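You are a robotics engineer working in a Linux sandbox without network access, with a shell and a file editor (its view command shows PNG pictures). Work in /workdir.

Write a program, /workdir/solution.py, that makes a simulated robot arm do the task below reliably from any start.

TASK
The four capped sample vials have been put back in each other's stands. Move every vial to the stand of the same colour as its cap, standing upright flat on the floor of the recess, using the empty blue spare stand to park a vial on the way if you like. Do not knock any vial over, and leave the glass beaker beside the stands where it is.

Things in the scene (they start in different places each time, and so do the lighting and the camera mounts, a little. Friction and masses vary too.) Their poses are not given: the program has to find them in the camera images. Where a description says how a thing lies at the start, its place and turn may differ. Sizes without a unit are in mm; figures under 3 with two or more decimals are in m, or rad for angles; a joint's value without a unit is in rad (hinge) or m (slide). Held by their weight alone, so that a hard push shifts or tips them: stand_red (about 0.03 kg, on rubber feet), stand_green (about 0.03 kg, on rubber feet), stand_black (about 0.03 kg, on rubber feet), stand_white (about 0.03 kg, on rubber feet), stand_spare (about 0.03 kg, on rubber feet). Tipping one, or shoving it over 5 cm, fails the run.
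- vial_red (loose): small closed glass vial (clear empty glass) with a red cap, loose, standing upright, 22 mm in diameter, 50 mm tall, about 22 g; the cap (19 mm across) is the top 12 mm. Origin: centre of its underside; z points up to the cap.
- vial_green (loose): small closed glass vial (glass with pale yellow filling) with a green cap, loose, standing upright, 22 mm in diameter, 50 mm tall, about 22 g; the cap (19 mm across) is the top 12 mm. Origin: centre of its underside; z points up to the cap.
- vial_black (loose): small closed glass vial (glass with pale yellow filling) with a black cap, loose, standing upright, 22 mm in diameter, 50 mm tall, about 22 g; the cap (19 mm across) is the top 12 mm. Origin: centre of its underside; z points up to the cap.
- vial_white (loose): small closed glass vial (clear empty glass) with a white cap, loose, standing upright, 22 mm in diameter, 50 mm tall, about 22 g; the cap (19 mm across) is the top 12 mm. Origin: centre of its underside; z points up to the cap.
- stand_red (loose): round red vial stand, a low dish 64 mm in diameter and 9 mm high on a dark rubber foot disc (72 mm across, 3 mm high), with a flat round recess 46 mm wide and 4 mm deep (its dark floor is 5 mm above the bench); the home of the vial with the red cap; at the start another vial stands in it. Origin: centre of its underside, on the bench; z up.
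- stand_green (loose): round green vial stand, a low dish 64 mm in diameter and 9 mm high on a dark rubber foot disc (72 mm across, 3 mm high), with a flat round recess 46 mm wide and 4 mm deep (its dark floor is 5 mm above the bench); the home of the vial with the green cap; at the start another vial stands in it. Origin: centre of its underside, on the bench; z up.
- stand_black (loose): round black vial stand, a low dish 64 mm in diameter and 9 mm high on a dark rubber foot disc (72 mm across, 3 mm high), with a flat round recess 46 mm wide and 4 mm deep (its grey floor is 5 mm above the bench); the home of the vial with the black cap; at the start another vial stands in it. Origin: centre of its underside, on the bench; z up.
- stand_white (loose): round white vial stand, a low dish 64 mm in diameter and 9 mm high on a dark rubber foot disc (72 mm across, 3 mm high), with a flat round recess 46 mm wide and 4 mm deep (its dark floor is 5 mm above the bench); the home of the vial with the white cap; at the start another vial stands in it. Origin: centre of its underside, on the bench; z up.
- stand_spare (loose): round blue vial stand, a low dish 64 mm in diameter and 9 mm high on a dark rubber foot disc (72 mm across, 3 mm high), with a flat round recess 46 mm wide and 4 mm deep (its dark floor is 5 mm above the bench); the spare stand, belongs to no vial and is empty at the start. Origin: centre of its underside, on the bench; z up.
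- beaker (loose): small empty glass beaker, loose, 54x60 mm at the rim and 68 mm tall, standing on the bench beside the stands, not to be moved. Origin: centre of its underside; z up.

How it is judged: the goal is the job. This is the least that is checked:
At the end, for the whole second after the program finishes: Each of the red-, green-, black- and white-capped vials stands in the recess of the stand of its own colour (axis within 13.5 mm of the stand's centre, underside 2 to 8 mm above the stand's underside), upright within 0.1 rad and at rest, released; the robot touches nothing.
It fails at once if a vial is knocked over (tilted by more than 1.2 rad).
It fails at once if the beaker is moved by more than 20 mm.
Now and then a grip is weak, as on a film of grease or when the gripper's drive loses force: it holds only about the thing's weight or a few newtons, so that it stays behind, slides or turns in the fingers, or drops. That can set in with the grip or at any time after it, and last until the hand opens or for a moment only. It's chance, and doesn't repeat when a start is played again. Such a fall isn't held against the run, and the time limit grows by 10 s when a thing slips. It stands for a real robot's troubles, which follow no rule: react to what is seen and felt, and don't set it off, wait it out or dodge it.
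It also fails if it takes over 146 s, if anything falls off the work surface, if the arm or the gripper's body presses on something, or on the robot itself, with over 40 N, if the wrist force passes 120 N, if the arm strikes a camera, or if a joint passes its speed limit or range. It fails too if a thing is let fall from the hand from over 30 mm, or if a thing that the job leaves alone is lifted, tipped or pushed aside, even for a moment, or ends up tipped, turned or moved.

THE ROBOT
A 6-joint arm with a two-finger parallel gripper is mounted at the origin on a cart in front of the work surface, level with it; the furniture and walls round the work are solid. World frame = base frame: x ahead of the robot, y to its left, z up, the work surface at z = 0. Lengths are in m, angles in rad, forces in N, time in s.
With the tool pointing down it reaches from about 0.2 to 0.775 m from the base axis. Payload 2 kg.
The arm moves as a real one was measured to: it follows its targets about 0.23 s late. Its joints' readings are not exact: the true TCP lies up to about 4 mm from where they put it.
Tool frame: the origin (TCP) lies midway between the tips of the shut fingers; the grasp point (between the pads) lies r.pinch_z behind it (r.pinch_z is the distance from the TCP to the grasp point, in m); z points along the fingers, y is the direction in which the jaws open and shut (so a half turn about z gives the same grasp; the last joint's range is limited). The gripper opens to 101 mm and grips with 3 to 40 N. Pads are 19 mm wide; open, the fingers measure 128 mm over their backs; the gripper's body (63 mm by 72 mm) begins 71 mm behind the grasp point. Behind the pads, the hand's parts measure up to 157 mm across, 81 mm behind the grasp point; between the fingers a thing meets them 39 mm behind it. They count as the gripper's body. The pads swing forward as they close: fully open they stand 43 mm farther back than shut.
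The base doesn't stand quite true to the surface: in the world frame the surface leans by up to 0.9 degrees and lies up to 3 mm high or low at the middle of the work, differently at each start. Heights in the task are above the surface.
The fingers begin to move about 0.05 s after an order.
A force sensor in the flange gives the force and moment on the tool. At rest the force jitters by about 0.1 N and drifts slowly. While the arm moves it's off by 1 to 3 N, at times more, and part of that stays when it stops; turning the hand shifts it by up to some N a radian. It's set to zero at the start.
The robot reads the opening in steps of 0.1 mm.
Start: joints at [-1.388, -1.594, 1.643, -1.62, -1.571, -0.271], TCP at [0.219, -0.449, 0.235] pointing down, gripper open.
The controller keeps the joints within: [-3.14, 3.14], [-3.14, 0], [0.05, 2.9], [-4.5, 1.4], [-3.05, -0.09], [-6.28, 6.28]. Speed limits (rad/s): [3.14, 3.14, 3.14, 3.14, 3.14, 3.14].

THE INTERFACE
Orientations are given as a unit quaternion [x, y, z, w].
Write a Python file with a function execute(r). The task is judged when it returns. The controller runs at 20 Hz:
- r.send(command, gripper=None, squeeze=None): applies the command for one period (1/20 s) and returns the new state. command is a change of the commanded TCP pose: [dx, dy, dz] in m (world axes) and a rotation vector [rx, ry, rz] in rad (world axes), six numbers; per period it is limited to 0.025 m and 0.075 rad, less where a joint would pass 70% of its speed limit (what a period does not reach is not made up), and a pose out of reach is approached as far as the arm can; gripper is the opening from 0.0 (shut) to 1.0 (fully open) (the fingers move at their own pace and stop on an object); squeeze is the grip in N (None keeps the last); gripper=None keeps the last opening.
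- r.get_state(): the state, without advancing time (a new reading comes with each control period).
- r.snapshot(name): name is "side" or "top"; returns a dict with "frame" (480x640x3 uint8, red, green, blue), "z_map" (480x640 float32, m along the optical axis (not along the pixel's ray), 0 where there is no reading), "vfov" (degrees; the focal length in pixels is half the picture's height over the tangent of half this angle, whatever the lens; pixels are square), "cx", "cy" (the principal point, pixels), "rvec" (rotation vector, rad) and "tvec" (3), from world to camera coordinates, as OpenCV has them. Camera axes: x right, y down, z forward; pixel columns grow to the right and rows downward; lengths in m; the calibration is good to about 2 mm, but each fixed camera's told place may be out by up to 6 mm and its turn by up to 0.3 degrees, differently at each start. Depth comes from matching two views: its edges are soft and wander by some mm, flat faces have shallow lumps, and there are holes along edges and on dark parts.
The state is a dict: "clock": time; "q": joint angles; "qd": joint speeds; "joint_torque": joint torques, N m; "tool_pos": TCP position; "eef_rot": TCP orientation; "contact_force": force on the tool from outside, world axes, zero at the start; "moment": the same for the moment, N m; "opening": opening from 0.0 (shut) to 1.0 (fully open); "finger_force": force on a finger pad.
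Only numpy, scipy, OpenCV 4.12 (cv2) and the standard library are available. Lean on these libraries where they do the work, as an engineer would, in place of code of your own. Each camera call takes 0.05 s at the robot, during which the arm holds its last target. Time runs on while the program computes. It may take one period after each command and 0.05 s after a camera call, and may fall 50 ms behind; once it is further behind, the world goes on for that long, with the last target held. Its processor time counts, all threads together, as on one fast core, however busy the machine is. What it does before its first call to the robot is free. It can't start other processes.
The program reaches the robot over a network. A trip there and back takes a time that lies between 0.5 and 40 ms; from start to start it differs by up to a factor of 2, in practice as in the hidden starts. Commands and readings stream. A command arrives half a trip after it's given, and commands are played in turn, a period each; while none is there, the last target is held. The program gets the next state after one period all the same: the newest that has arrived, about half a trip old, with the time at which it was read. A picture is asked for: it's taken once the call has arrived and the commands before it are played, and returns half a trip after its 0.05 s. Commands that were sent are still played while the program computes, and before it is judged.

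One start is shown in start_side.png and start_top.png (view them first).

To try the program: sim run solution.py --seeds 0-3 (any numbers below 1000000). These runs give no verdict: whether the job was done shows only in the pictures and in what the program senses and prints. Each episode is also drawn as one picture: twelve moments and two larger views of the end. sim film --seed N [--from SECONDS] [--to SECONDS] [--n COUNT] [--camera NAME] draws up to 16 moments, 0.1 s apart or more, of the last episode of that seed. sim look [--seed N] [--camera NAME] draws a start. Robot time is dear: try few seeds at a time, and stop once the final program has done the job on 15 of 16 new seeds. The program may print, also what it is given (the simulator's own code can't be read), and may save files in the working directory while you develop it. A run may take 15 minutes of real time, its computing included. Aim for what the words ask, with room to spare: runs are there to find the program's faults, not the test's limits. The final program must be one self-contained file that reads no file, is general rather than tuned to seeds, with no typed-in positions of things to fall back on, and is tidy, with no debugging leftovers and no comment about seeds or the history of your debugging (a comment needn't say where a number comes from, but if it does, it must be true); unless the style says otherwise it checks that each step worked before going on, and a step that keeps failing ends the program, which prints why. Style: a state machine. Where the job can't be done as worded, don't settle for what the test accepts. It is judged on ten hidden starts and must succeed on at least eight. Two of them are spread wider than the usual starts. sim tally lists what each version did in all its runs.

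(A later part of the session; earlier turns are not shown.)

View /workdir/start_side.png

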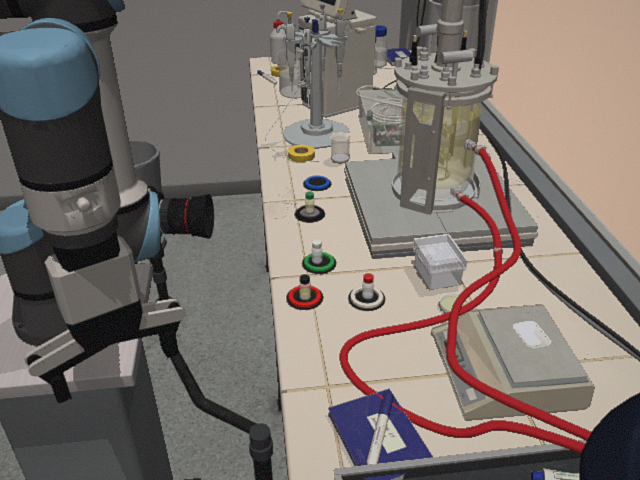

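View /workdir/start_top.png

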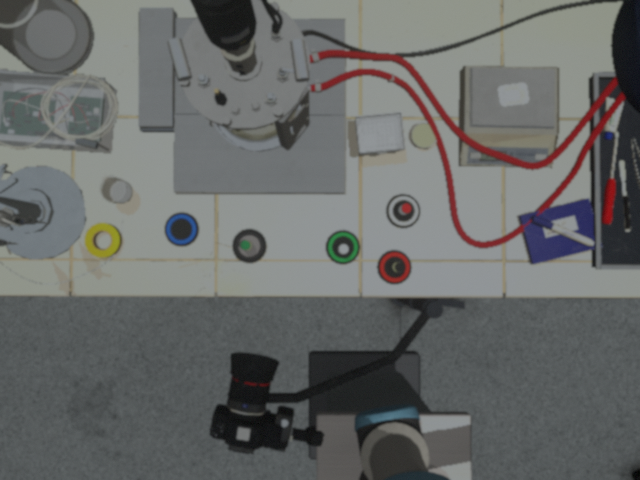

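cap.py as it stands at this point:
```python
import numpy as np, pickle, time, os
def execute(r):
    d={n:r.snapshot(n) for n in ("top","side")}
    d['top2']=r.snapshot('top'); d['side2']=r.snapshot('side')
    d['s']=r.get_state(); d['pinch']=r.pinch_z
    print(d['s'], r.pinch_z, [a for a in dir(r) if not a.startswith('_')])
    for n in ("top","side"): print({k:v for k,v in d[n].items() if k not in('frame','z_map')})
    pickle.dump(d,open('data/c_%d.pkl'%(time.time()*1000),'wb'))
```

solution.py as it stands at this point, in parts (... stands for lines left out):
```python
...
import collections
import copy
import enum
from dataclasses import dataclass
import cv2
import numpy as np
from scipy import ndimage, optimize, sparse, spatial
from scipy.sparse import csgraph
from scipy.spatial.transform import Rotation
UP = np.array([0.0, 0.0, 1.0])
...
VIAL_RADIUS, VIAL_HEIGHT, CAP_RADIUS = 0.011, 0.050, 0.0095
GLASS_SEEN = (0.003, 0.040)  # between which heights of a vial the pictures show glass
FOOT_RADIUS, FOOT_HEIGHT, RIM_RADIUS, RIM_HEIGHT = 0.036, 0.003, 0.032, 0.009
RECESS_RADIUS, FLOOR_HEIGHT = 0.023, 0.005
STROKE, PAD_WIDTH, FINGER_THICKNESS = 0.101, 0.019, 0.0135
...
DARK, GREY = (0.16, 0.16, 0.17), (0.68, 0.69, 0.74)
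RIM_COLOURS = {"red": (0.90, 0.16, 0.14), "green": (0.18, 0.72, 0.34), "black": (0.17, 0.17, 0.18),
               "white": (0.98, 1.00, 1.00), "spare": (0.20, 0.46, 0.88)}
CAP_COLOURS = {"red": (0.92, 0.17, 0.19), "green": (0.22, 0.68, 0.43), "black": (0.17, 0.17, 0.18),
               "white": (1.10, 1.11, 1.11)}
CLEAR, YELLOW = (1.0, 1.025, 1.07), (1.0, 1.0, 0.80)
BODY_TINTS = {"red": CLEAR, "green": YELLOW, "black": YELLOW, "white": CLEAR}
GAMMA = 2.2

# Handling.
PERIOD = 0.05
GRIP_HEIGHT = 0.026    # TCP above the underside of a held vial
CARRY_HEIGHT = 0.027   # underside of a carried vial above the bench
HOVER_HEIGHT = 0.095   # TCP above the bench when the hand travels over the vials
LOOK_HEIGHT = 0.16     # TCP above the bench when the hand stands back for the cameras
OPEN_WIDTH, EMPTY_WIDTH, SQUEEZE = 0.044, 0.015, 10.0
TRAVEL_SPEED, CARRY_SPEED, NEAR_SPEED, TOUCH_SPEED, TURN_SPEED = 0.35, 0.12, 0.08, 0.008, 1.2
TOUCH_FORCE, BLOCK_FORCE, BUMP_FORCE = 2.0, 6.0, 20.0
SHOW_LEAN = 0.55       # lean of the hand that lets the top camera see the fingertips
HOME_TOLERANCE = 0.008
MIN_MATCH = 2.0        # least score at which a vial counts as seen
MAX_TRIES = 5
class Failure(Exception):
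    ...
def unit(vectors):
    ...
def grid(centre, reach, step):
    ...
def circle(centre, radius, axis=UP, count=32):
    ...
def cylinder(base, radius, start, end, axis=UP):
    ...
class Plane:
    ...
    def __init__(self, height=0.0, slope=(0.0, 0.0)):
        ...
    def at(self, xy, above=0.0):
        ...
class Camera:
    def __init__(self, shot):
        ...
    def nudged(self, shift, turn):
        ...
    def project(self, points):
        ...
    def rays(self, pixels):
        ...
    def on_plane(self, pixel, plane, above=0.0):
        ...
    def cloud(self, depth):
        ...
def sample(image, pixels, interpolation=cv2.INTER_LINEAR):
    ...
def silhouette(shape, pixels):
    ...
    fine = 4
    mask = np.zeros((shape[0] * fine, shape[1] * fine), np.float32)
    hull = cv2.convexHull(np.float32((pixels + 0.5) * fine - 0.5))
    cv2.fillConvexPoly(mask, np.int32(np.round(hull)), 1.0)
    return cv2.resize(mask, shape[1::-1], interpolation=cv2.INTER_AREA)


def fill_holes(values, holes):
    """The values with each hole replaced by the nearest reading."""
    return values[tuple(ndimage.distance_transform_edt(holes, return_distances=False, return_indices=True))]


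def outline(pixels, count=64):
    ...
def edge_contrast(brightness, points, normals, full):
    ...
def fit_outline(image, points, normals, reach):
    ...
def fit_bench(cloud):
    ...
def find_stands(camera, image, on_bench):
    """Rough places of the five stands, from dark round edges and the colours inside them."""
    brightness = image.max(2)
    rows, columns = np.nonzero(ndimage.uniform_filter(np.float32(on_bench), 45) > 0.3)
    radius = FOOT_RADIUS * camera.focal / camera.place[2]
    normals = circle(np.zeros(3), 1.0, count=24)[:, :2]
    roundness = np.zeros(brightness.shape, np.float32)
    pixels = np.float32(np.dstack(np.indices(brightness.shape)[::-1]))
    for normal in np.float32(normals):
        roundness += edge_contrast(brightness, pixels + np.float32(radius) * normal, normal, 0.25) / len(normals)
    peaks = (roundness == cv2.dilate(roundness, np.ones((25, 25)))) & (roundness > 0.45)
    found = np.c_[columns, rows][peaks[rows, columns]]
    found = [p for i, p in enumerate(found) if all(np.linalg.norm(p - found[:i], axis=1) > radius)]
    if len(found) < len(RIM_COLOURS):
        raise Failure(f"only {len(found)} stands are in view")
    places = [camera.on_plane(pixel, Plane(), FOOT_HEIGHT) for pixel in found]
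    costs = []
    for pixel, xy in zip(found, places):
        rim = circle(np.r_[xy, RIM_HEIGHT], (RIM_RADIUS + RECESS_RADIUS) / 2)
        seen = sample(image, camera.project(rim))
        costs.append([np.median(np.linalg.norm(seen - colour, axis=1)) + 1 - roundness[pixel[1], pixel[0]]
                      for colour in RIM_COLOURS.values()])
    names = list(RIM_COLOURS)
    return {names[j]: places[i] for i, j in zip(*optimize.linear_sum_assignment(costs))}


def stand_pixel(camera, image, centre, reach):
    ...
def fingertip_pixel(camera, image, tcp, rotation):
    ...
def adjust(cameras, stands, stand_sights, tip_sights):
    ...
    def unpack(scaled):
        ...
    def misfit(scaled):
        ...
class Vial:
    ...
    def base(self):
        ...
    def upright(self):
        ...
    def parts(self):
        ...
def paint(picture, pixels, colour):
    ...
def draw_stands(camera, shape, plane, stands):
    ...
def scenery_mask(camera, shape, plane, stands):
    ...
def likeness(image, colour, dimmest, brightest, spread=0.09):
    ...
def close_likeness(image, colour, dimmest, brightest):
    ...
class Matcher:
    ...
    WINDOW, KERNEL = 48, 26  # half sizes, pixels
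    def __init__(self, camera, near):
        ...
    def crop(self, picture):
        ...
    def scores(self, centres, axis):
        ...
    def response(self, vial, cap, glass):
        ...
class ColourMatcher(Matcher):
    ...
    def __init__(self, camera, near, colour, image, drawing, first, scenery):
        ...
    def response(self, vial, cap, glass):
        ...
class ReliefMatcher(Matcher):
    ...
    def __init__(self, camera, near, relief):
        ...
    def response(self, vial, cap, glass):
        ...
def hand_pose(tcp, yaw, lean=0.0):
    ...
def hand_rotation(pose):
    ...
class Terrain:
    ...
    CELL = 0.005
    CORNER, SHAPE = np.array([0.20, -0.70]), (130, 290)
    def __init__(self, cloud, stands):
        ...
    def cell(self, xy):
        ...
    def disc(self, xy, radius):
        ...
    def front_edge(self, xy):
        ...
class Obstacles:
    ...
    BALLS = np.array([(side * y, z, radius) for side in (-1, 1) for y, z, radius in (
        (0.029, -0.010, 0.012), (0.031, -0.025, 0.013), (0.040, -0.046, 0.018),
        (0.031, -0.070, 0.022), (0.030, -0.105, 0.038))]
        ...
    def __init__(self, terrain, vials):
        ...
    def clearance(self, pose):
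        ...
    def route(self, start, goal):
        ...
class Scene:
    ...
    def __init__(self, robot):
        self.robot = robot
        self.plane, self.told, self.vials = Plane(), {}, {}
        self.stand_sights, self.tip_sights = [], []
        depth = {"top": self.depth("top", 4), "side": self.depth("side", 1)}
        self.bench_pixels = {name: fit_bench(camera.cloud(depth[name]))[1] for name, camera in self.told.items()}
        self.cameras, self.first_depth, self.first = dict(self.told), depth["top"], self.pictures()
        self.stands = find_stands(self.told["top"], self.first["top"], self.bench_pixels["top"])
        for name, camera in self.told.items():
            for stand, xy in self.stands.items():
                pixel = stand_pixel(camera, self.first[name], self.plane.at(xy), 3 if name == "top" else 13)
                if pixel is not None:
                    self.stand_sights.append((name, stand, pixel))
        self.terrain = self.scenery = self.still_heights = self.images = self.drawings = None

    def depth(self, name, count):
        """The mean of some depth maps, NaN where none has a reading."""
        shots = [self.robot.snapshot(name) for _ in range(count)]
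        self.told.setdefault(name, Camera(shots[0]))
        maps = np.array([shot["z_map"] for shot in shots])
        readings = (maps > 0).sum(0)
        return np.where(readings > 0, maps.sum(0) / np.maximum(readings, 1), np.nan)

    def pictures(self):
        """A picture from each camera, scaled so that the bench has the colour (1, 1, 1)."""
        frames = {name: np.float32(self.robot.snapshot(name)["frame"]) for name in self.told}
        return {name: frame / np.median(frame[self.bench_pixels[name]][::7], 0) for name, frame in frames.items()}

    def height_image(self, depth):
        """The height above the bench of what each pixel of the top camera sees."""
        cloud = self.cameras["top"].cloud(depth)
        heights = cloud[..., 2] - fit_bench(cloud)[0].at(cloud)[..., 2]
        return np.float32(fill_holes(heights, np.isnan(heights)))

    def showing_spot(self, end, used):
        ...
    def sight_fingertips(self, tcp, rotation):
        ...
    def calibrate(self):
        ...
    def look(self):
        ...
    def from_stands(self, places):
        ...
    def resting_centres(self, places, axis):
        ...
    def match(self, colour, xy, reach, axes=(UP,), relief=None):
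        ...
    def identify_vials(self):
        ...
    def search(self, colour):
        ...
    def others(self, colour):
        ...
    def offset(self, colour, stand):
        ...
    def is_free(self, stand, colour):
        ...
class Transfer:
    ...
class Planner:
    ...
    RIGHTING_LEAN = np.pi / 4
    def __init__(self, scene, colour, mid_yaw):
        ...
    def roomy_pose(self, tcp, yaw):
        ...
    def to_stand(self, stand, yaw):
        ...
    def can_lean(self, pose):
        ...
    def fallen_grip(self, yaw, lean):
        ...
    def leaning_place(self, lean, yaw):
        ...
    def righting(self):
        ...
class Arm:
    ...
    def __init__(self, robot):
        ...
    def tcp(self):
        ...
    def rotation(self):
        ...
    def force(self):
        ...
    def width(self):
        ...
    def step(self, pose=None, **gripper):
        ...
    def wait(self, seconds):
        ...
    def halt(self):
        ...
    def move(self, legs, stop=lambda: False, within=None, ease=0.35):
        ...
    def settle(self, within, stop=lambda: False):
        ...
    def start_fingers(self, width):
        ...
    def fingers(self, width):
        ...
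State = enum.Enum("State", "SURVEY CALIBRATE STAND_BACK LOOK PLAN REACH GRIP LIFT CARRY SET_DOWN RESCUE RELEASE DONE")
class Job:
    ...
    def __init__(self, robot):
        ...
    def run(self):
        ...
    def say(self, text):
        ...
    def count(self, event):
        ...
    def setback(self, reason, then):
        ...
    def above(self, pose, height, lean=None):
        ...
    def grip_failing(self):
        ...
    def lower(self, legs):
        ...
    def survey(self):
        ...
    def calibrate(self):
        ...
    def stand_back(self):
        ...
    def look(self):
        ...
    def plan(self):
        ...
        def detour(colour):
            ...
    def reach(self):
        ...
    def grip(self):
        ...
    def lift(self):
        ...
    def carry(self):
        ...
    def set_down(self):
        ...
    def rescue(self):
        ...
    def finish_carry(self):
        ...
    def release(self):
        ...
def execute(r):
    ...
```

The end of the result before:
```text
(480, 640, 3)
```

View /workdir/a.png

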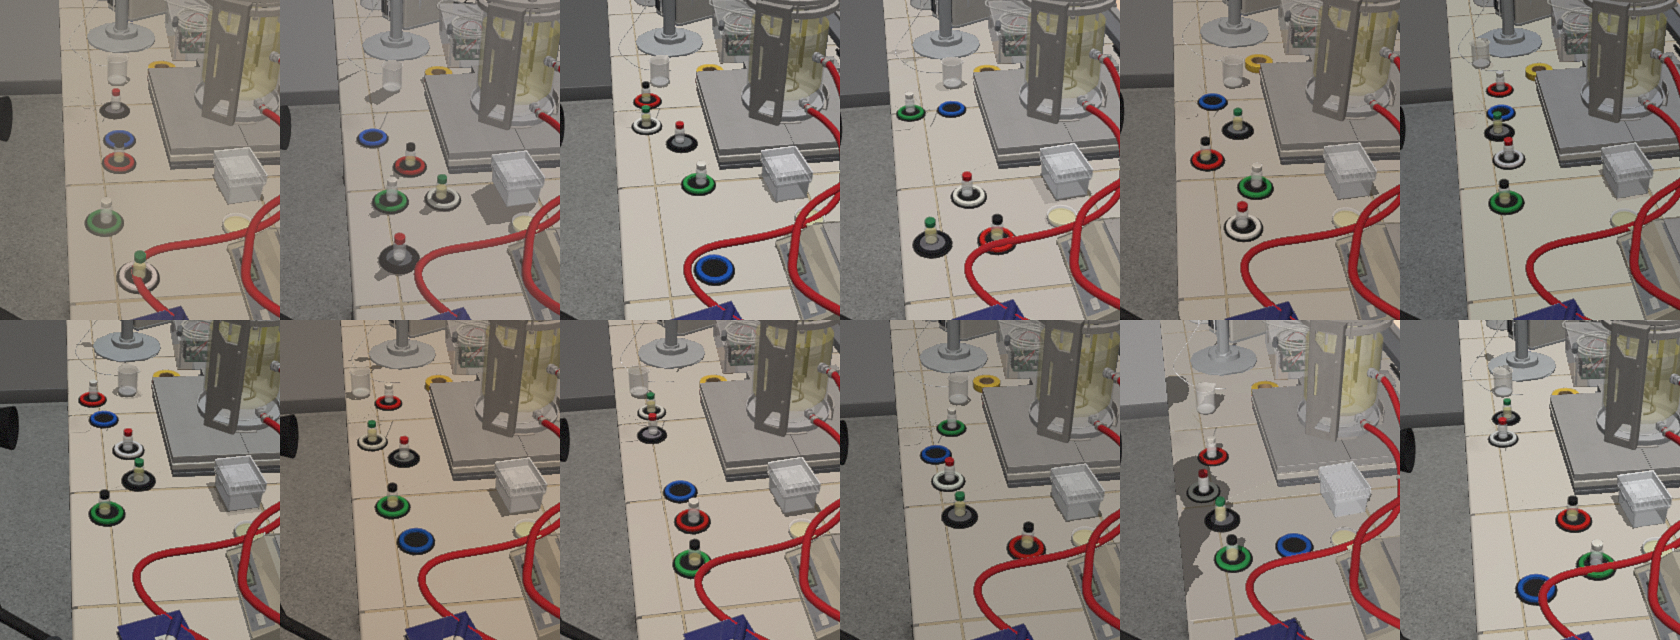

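```bash
cd /workdir; mkdir -p looks; cat > lk.sh <<'E'
for s in $(seq $1 $2); do for c in top side; do f=$(sim look --seed $s --camera $c | grep -o '/workdir/pics/[^ ]*png'); [ -n "$f" ] && mv $f looks/${c}_$s.png; done; done
E
time bash lk.sh 10 57; ls looks | wc -l; python3 - <<'E'
import cv2,numpy as np
def L(c,s,sl):
    i=np.ascontiguousarray(cv2.imread('looks/%s_%d.png'%(c,s))[sl]);cv2.putText(i,str(s),(3,14),0,.5,(0,0,255),2);return i
I=[L('top',s,np.s_[165:305,110:510]) for s in range(10,58)]
cv2.imwrite('a.png',np.vstack([np.hstack(I[i:i+4]) for i in range(0,48,4)]))
I=[L('side',s,np.s_[125:400,245:405]) for s in range(10,58)]
cv2.imwrite('b.png',np.vstack([np.hstack(I[i:i+12]) for i in range(0,48,12)]))
E
```

View /workdir/a.png

View /workdir/b.png

```text
96

real	3m12.601s
user	0m3.246s
sys	0m0.967s
```

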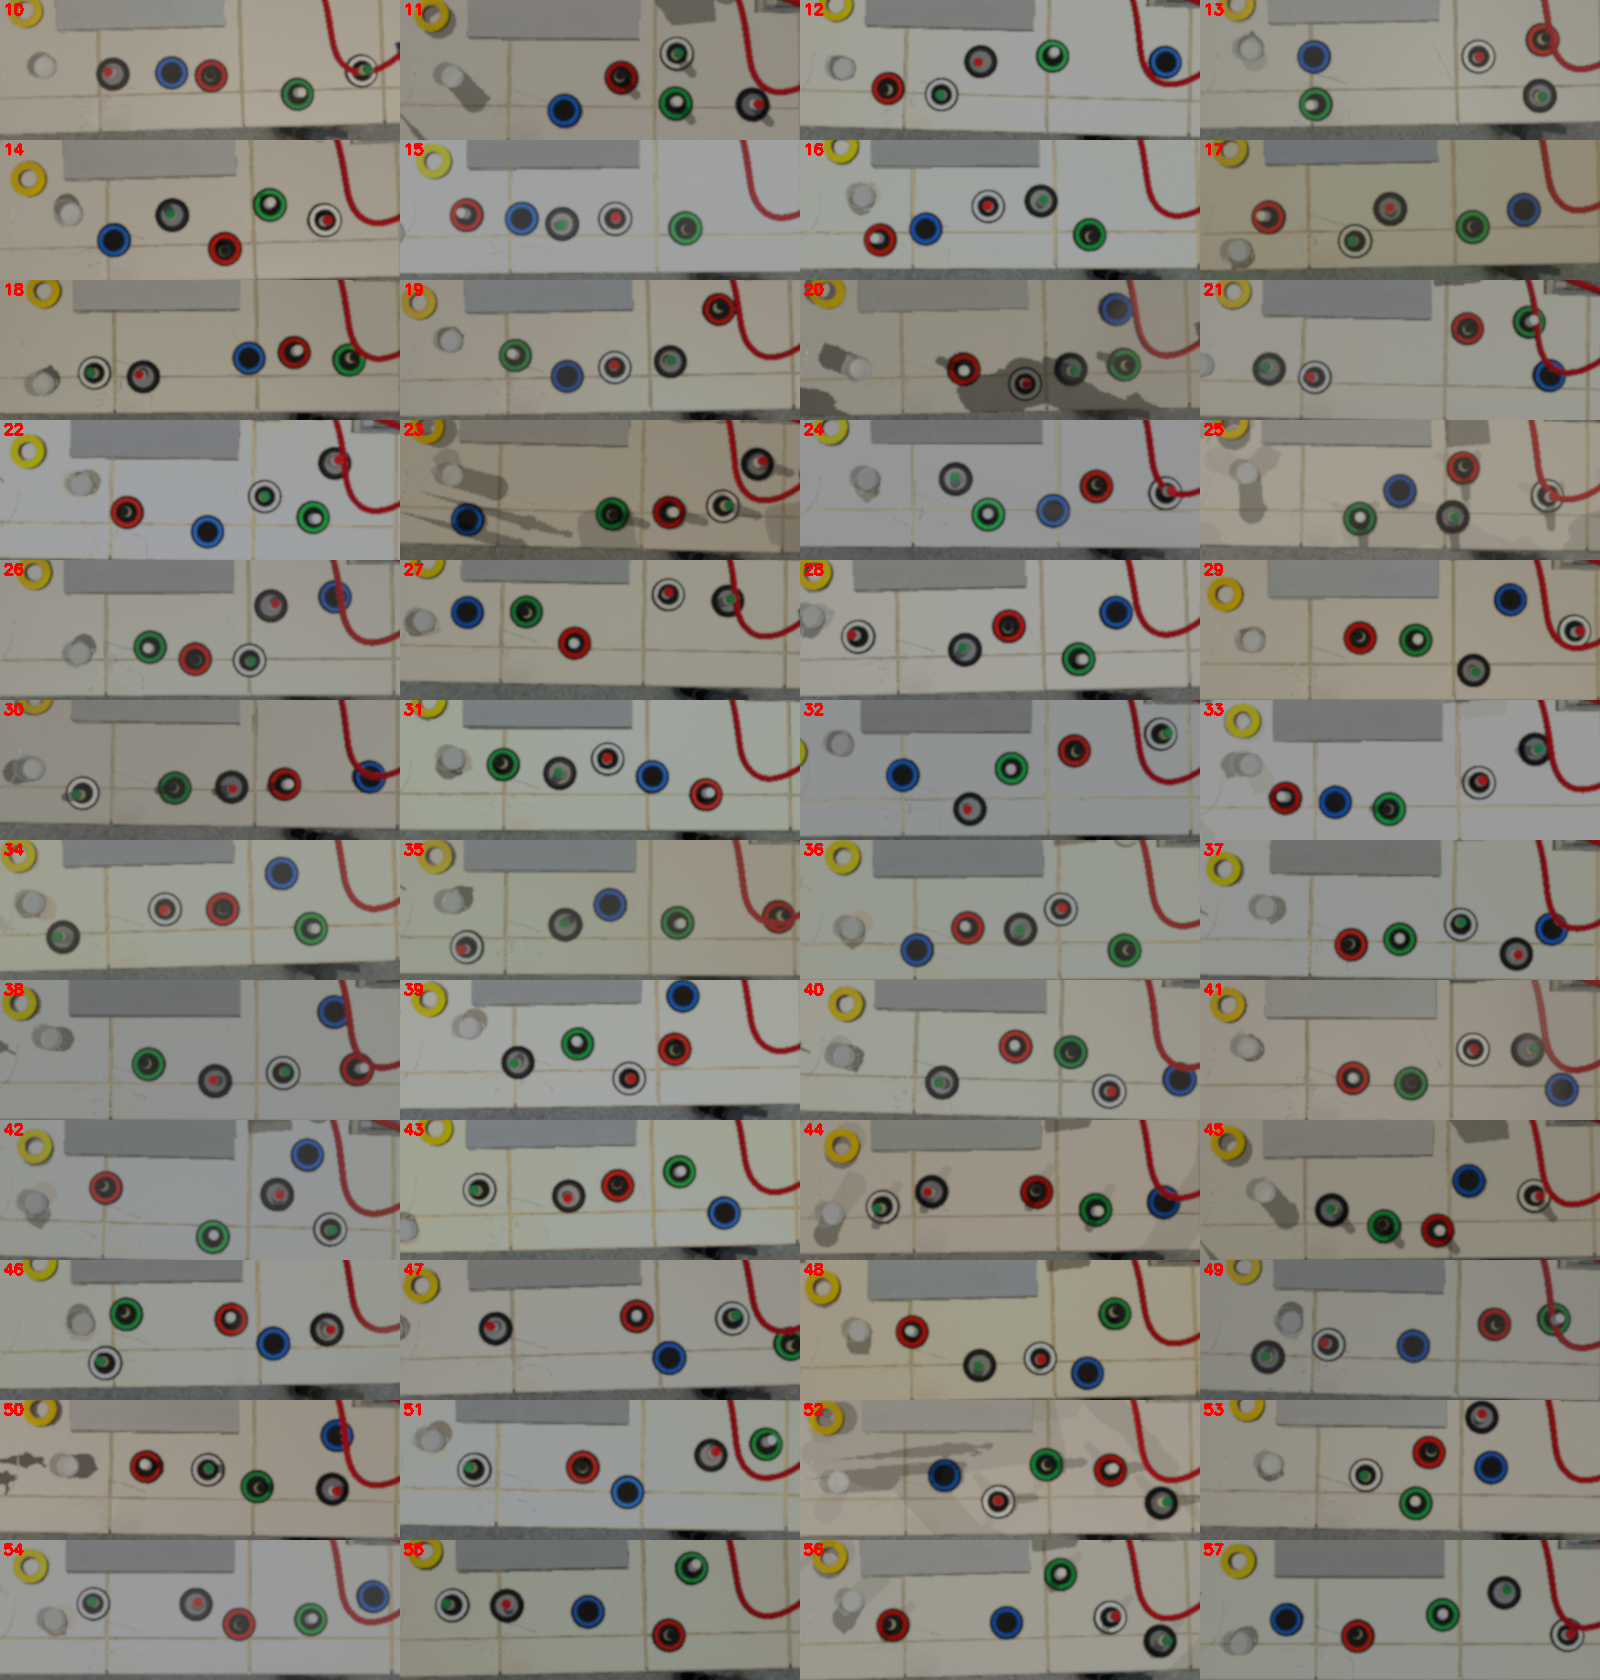

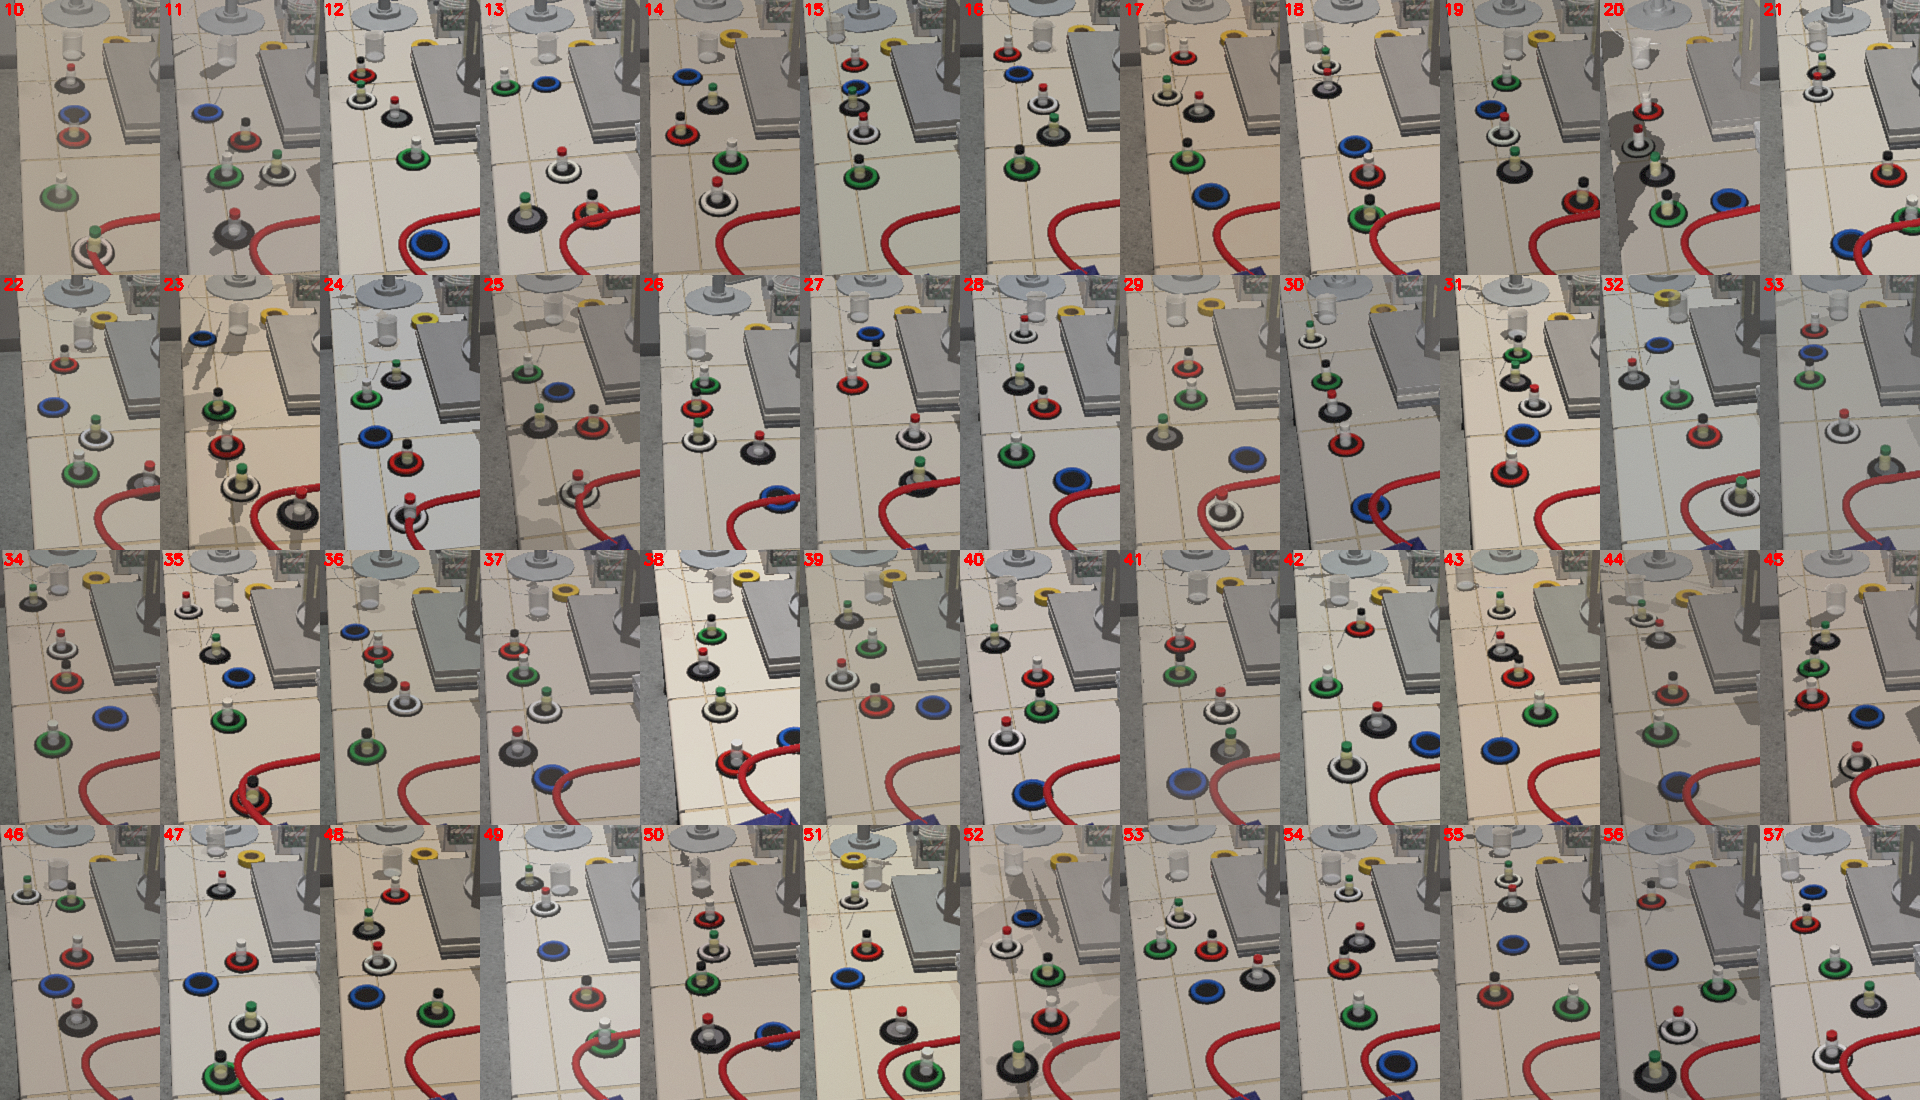

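```bash
cd /workdir; mkdir -p hard; cat > cap.py <<'E'
import pickle, time
def execute(r):
    S=[(n,r.snapshot(n)) for n in ('top',)*4+('side','top','side','top','side')]
    n='hard/c_%d.pkl'%(time.time()*1e6%1e9);print(n);pickle.dump(S,open(n,'wb'))
E
sim run cap.py --seeds 10,15,20,25,29,33,35,41,44,49 > cap.log; grep -E 'seed|hard' cap.log | paste - - | awk '{s=$2;sub(":","",s); print "mv "$NF" hard/"s".pkl"}' | bash; ls hard
python3 - <<'E'
s=open('part1.py').read()
s=s.replace('''def fill_holes(''','''def develop(frame, bench_pixels, glare=0.0):
    """A frame without its glare, scaled so that the bench has the colour (1, 1, 1)."""
    light = np.maximum(LINEAR[frame] - glare, 1e-4)
    return (light / np.median(light[bench_pixels][::7], 0)) ** np.float32(1 / GAMMA)


def glare_near(light, pixel, radius):
    """The stray light round a stand: by how much its darkest parts are lighter than dark rubber."""
    patch = cv2.getRectSubPix(light, (2 * int(1.5 * radius) + 1,) * 2, tuple(map(float, pixel))).reshape(-1, 3)
    order = np.argsort(patch.sum(1))
    dark, bench = np.median(patch[order[:len(order) // 16]], 0), np.median(patch[order[len(order) // 2:]], 0)
    return np.maximum(dark - DARK[0] ** GAMMA * bench, 0)


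def glare_field(camera, frame, centres):
    """The stray light over a whole frame, interpolated between the stands."""
    pixels, light = camera.project(centres), LINEAR[frame]
    radii = FOOT_RADIUS * camera.focal / np.linalg.norm(centres - camera.place, axis=1)
    known = np.array([glare_near(light, pixel, radius) for pixel, radius in zip(pixels, radii)])
    coarse = np.dstack(np.indices((frame.shape[0] // 8, frame.shape[1] // 8))[::-1]) * 8 + 3.5
    weights = (((coarse[:, :, None] - pixels) ** 2).sum(-1) + 25 ** 2) ** -2.0
    return cv2.resize(np.float32(weights @ known / weights.sum(-1, keepdims=True)), frame.shape[1::-1])


def fill_holes(''')
s=s.replace("GAMMA = 2.2\n","GAMMA = 2.2\nLINEAR = np.float32(np.linspace(0, 1, 256) ** GAMMA)  # light for each pixel value\n")
s=s.replace("(roundness > 0.45)","(roundness > 0.3)")
s=s.replace('''        seen = sample(image, camera.project(rim))
        costs.append([np.median(np.linalg.norm(seen - colour, axis=1)) + 1 - roundness[pixel[1], pixel[0]]
                      for colour in RIM_COLOURS.values()])
''','''        rim, around = (sample(light, camera.project(ring)) for ring in (rim, circle(np.r_[xy, 0], FOOT_RADIUS + 0.008)))
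        glare = glare_near(light, pixel, radius)
        seen = (np.maximum(rim - glare, 0) / np.maximum(np.median(around, 0) - glare, 0.01)) ** (1 / GAMMA)
        costs.append([np.median(np.linalg.norm(seen - colour, axis=1)) + 1 - roundness[pixel[1], pixel[0]]
                      for colour in RIM_COLOURS.values()])
''').replace("    costs = []\n","    costs, light = [], image ** np.float32(GAMMA)\n")
open('part1.py','w').write(s)
s=open('part2.py').read()
a=s.index("        self.cameras, self.first_depth, self.first =");b=s.index("        for name, camera in self.told.items():\n            for stand")
s=s[:a]+'''        self.cameras, self.first_depth, frames = dict(self.told), depth["top"], self.frames()
        on_bench = self.bench_pixels["top"]
        self.stands = find_stands(self.told["top"], develop(frames["top"], on_bench), on_bench)
        self.glare = {name: glare_field(camera, frames[name], self.plane.at(list(self.stands.values())))
                      for name, camera in self.told.items()}
        self.first = self.pictures(frames)
'''+s[b:]
a=s.index("    def pictures(self)");b=s.index("    def height_image")
s=s[:a]+'''    def frames(self):
        return {name: self.robot.snapshot(name)["frame"] for name in self.told}

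    def pictures(self, frames=None):
        """A developed picture from each camera."""
        return {name: develop(frame, self.bench_pixels[name], self.glare[name])
                for name, frame in (frames or self.frames()).items()}

'''+s[b:]
open('part2.py','w').write(s)
E
cat part1.py part2.py > solution.py
cat > t6.py <<'E'
src=open('solution.py').read().replace("    names = list(RIM_COLOURS)\n","    names = list(RIM_COLOURS); globals()['COST']=np.array(costs)\n")
exec(src)
import pickle,glob,time
def margin(C):
    i,j=optimize.linear_sum_assignment(C);b=C[i,j].sum();m=[]
    for a,c in zip(i,j):
        D=C.copy();D[a,c]=99;m.append(D[optimize.linear_sum_assignment(D)].sum()-b)
    return 'n %d worst %.2f margin %.2f'%(len(C),C[i,j].max(),min(m))
np.set_printoptions(linewidth=250,precision=2,suppress=True)
ims=[];sides=[]
for f in sorted(glob.glob('hard/*.pkl')):
    S=pickle.load(open(f,'rb'))
    class R:
        def snapshot(s,n): x=S.pop(0);assert x[0]==n;return x[1]
    t=time.time();s=Scene(R());t=time.time()-t
    p=np.array([.5,.1,.09]);s.tip_sights=[('top',p,s.cameras['top'].project(p))];s.calibrate()
    res=max(np.abs(s.cameras[n].project(s.plane.at(s.stands[k]))-p).max() for n,k,p in s.stand_sights)
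    print(f,round(t,2),margin(COST),'sights',len(s.stand_sights),'res %.2f'%res,s.showing_spot(-1,[]),s.showing_spot(1,[]))
    s.look();s.identify_vials()
    F=np.array([[s.match(c,xy,.013).score for xy in s.stands.values()] for c in CAP_COLOURS]);print('   vials',margin(-F),{c:(min(s.stands,key=lambda k:s.offset(c,k)),round(float(v.score),1),round(float(s.from_stands(v.centre)[0]*1000),1)) for c,v in s.vials.items()},'empty',F[:,list(s.stands).index('spare')])
    for n,L,sl in(('top',ims,np.s_[165:305,110:510]),('side',sides,np.s_[125:400,245:405])):
        a=np.uint8(np.clip(s.images[n][...,::-1]*180,0,255)).copy();a=cv2.resize(a,None,fx=2,fy=2,interpolation=cv2.INTER_CUBIC)
        for v in s.vials.values():
            for P in v.parts()[:1]:cv2.polylines(a,[np.int32(cv2.convexHull(np.float32((s.cameras[n].project(P)+.5)*2-.5))*16)],True,(255,255,0),1,cv2.LINE_AA,4)
        L.append(a[tuple(slice(2*x.start,2*x.stop) for x in sl)])
cv2.imwrite('a.png',np.vstack([np.hstack(ims[i:i+2]) for i in range(0,10,2)]));cv2.imwrite('b.png',np.vstack([np.hstack(sides[i:i+5]) for i in(0,5)]))
cam=s.told['top'];m=np.zeros((480,640),bool);m[150:290,60:530]=1
for k in range(10,58):
    fr=cv2.imread('looks/top_%d.png'%k)[...,::-1];st=find_stands(cam,develop(fr,m),m);print(k,margin(COST),[n[0:3] for n in sorted(st,key=lambda n:-st[n][1])])
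E
python3 t6.py
```

View /workdir/a.png

View /workdir/b.png

```text
10.pkl
15.pkl
20.pkl
25.pkl
29.pkl
33.pkl
35.pkl
41.pkl
44.pkl
49.pkl
hard/10.pkl 0.55 n 12 worst 0.40 margin 0.31 sights 10 res 0.09 [ 0.51 -0.08  0.1 ] [0.46 0.28 0.1 ]
   vials n 4 worst -4.57 margin 7.79 {'red': ('black', 6.6, 4.6), 'green': ('white', 8.5, 2.9), 'black': ('red', 4.6, 3.0), 'white': ('green', 7.3, 3.8)} empty [-7.26 -5.61 -3.22 -3.19]
hard/15.pkl 0.52 n 9 worst 0.30 margin 0.68 sights 10 res 0.20 [0.54 0.08 0.09] [0.46 0.4  0.1 ]
   vials n 4 worst -6.24 margin 9.60 {'red': ('white', 8.3, 2.1), 'green': ('black', 7.6, 3.6), 'black': ('green', 6.2, 3.6), 'white': ('red', 7.3, 2.7)} empty [-4.54 -6.63 -4.3  -4.1 ]
hard/20.pkl 0.5 n 17 worst 0.42 margin 0.48 sights 9 res 0.12 [ 0.53 -0.02  0.1 ] [0.53 0.17 0.09]
   vials n 4 worst -4.26 margin 7.19 {'red': ('white', 6.9, 1.6), 'green': ('black', 7.4, 3.6), 'black': ('green', 5.3, 3.2), 'white': ('red', 4.3, 4.2)} empty [-8.14 -7.32 -6.09 -2.93]
hard/25.pkl 0.56 n 13 worst 0.43 margin 0.32 sights 10 res 0.33 [ 0.46 -0.18  0.1 ] [0.54 0.23 0.1 ]
   vials n 4 worst -6.11 margin 8.45 {'red': ('white', 8.3, 3.9), 'green': ('black', 7.0, 1.1), 'black': ('red', 6.1, 3.6), 'white': ('green', 6.4, 4.6)} empty [-8.85 -7.9  -5.8  -3.17]
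hard/29.pkl 0.53 n 14 worst 0.67 margin 0.06 sights 10 res 0.10 [ 0.53 -0.07  0.1 ] [0.56 0.21 0.09]
   vials n 4 worst -5.18 margin 9.23 {'red': ('white', 9.0, 3.2), 'green': ('black', 7.2, 2.5), 'black': ('red', 5.2, 2.8), 'white': ('green', 7.3, 4.1)} empty [-9.95 -8.86 -6.5  -3.88]
hard/33.pkl 0.44 n 11 worst 0.19 margin 0.73 sights 10 res 0.18 [ 0.48 -0.01  0.09] [0.54 0.36 0.09]
   vials n 4 worst -4.08 margin 8.05 {'red': ('white', 8.6, 4.3), 'green': ('black', 8.3, 3.6), 'black': ('green', 4.1, 0.7), 'white': ('red', 7.3, 4.2)} empty [-5.23 -6.05 -3.97 -3.92]
hard/35.pkl 0.53 n 10 worst 0.45 margin 0.44 sights 10 res 0.15 [ 0.46 -0.03  0.09] [0.5  0.38 0.09]
   vials n 4 worst -6.64 margin 9.02 {'red': ('white', 8.2, 4.1), 'green': ('black', 6.6, 3.2), 'black': ('red', 7.3, 2.8), 'white': ('green', 6.8, 3.2)} empty [-8.97 -7.62 -5.54 -3.67]
hard/41.pkl 0.47 n 8 worst 0.42 margin 0.67 sights 10 res 0.14 [ 0.46 -0.07  0.1 ] [0.52 0.21 0.09]
   vials n 4 worst -5.86 margin 8.49 {'red': ('white', 7.9, 3.2), 'green': ('black', 5.9, 5.0), 'black': ('green', 5.9, 1.6), 'white': ('red', 6.7, 4.0)} empty [-7.26 -6.58 -4.61 -2.88]
hard/44.pkl 0.49 n 11 worst 0.30 margin 0.68 sights 10 res 0.21 [ 0.55 -0.07  0.1 ] [0.55 0.45 0.09]
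   vials n 4 worst -5.40 margin 8.24 {'red': ('black', 6.6, 3.9), 'green': ('white', 8.8, 3.5), 'black': ('red', 5.4, 2.7), 'white': ('green', 7.3, 2.5)} empty [-2.11 -5.09 -5.03 -0.93]
hard/49.pkl 0.51 n 11 worst 0.27 margin 0.68 sights 10 res 0.12 [ 0.48 -0.07  0.09] [0.51 0.39 0.1 ]
   vials n 4 worst -6.56 margin 8.70 {'red': ('white', 7.9, 2.5), 'green': ('black', 6.9, 5.5), 'black': ('red', 6.6, 4.2), 'white': ('green', 7.5, 2.5)} empty [-9.32 -8.32 -6.41 -3.77]
10 n 5 worst 0.44 margin 0.99 ['bla', 'spa', 'red', 'gre', 'whi']
11 n 7 worst 0.26 margin 0.75 ['spa', 'red', 'gre', 'whi', 'bla']
12 n 7 worst 0.23 margin 0.53 ['red', 'whi', 'bla', 'gre', 'spa']
13 n 5 worst 0.34 margin 0.99 ['spa', 'gre', 'whi', 'bla', 'red']
14 n 6 worst 0.35 margin 0.37 ['spa', 'bla', 'red', 'gre', 'whi']
15 n 5 worst 0.29 margin 0.90 ['red', 'spa', 'bla', 'whi', 'gre']
16 n 6 worst 0.25 margin 0.93 ['red', 'spa', 'whi', 'bla', 'gre']
17 n 6 worst 0.24 margin 1.07 ['red', 'whi', 'bla', 'gre', 'spa']
18 n 7 worst 0.31 margin 0.68 ['whi', 'bla', 'spa', 'red', 'gre']
19 n 7 worst 0.28 margin 0.44 ['gre', 'spa', 'whi', 'bla', 'red']
20 n 8 worst 0.41 margin 0.59 ['red', 'whi', 'bla', 'spa', 'gre']
21 n 8 worst 0.28 margin 0.67 ['bla', 'whi', 'red', 'gre', 'spa']
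22 n 6 worst 0.25 margin 1.01 ['red', 'spa', 'whi', 'gre', 'bla']
23 n 7 worst 0.25 margin 0.76 ['spa', 'gre', 'red', 'whi', 'bla']
24 n 6 worst 0.29 margin 0.91 ['bla', 'gre', 'spa', 'red', 'whi']
25 n 7 worst 0.47 margin 0.91 ['gre', 'spa', 'bla', 'red', 'whi']
26 n 6 worst 0.33 margin 0.95 ['gre', 'red', 'whi', 'bla', 'spa']
27 n 8 worst 0.29 margin 0.45 ['spa', 'gre', 'red', 'whi', 'bla']
28 n 8 worst 0.20 margin 0.68 ['whi', 'bla', 'red', 'gre', 'spa']
29 n 5 worst 0.65 margin 1.04 ['red', 'gre', 'bla', 'spa', 'whi']
30 n 7 worst 0.41 margin 0.56 ['whi', 'gre', 'bla', 'red', 'spa']
31 n 9 worst 0.27 margin 0.76 ['gre', 'bla', 'whi', 'spa', 'red']
32 n 6 worst 0.26 margin 0.46 ['spa', 'bla', 'gre', 'red', 'whi']
33 n 5 worst 0.19 margin 1.04 ['red', 'spa', 'gre', 'whi', 'bla']
34 n 5 worst 0.30 margin 1.06 ['bla', 'whi', 'red', 'spa', 'gre']
35 n 6 worst 0.43 margin 0.92 ['whi', 'bla', 'spa', 'gre', 'red']
36 n 5 worst 0.24 margin 1.08 ['spa', 'red', 'bla', 'whi', 'gre']
37 n 8 worst 0.31 margin 0.75 ['red', 'gre', 'whi', 'bla', 'spa']
38 n 6 worst 0.36 margin 1.06 ['gre', 'bla', 'whi', 'spa', 'red']
39 n 5 worst 0.18 margin 1.05 ['bla', 'gre', 'whi', 'red', 'spa']
40 n 6 worst 0.31 margin 0.97 ['bla', 'red', 'gre', 'whi', 'spa']
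41 n 5 worst 0.41 margin 0.70 ['red', 'gre', 'whi', 'bla', 'spa']
42 n 5 worst 0.31 margin 0.98 ['red', 'gre', 'bla', 'spa', 'whi']
43 n 6 worst 0.18 margin 1.00 ['whi', 'bla', 'red', 'gre', 'spa']
44 n 6 worst 0.29 margin 0.93 ['whi', 'bla', 'red', 'gre', 'spa']
45 n 8 worst 0.33 margin 0.38 ['bla', 'gre', 'red', 'spa', 'whi']
46 n 5 worst 0.19 margin 1.06 ['whi', 'gre', 'red', 'spa', 'bla']
47 n 7 worst 0.27 margin 0.57 ['bla', 'red', 'spa', 'whi', 'gre']
48 n 8 worst 0.25 margin 0.99 ['red', 'bla', 'whi', 'spa', 'gre']
49 n 6 worst 0.27 margin 0.93 ['bla', 'whi', 'spa', 'red', 'gre']
50 n 6 worst 0.34 margin 1.03 ['red', 'whi', 'gre', 'bla', 'spa']
51 n 7 worst 0.20 margin 0.54 ['whi', 'red', 'spa', 'bla', 'gre']
52 n 6 worst 0.26 margin 0.46 ['spa', 'whi', 'gre', 'red', 'bla']
53 n 7 worst 0.20 margin 0.51 ['whi', 'gre', 'red', 'bla', 'spa']
54 n 5 worst 0.30 margin 1.04 ['whi', 'bla', 'red', 'gre', 'spa']
55 n 12 worst 0.21 margin 0.58 ['whi', 'bla', 'spa', 'red', 'gre']
56 n 7 worst 0.28 margin 0.89 ['red', 'spa', 'gre', 'whi', 'bla']
57 n 6 worst 0.32 margin 1.06 ['spa', 'red', 'gre', 'bla', 'whi']
```

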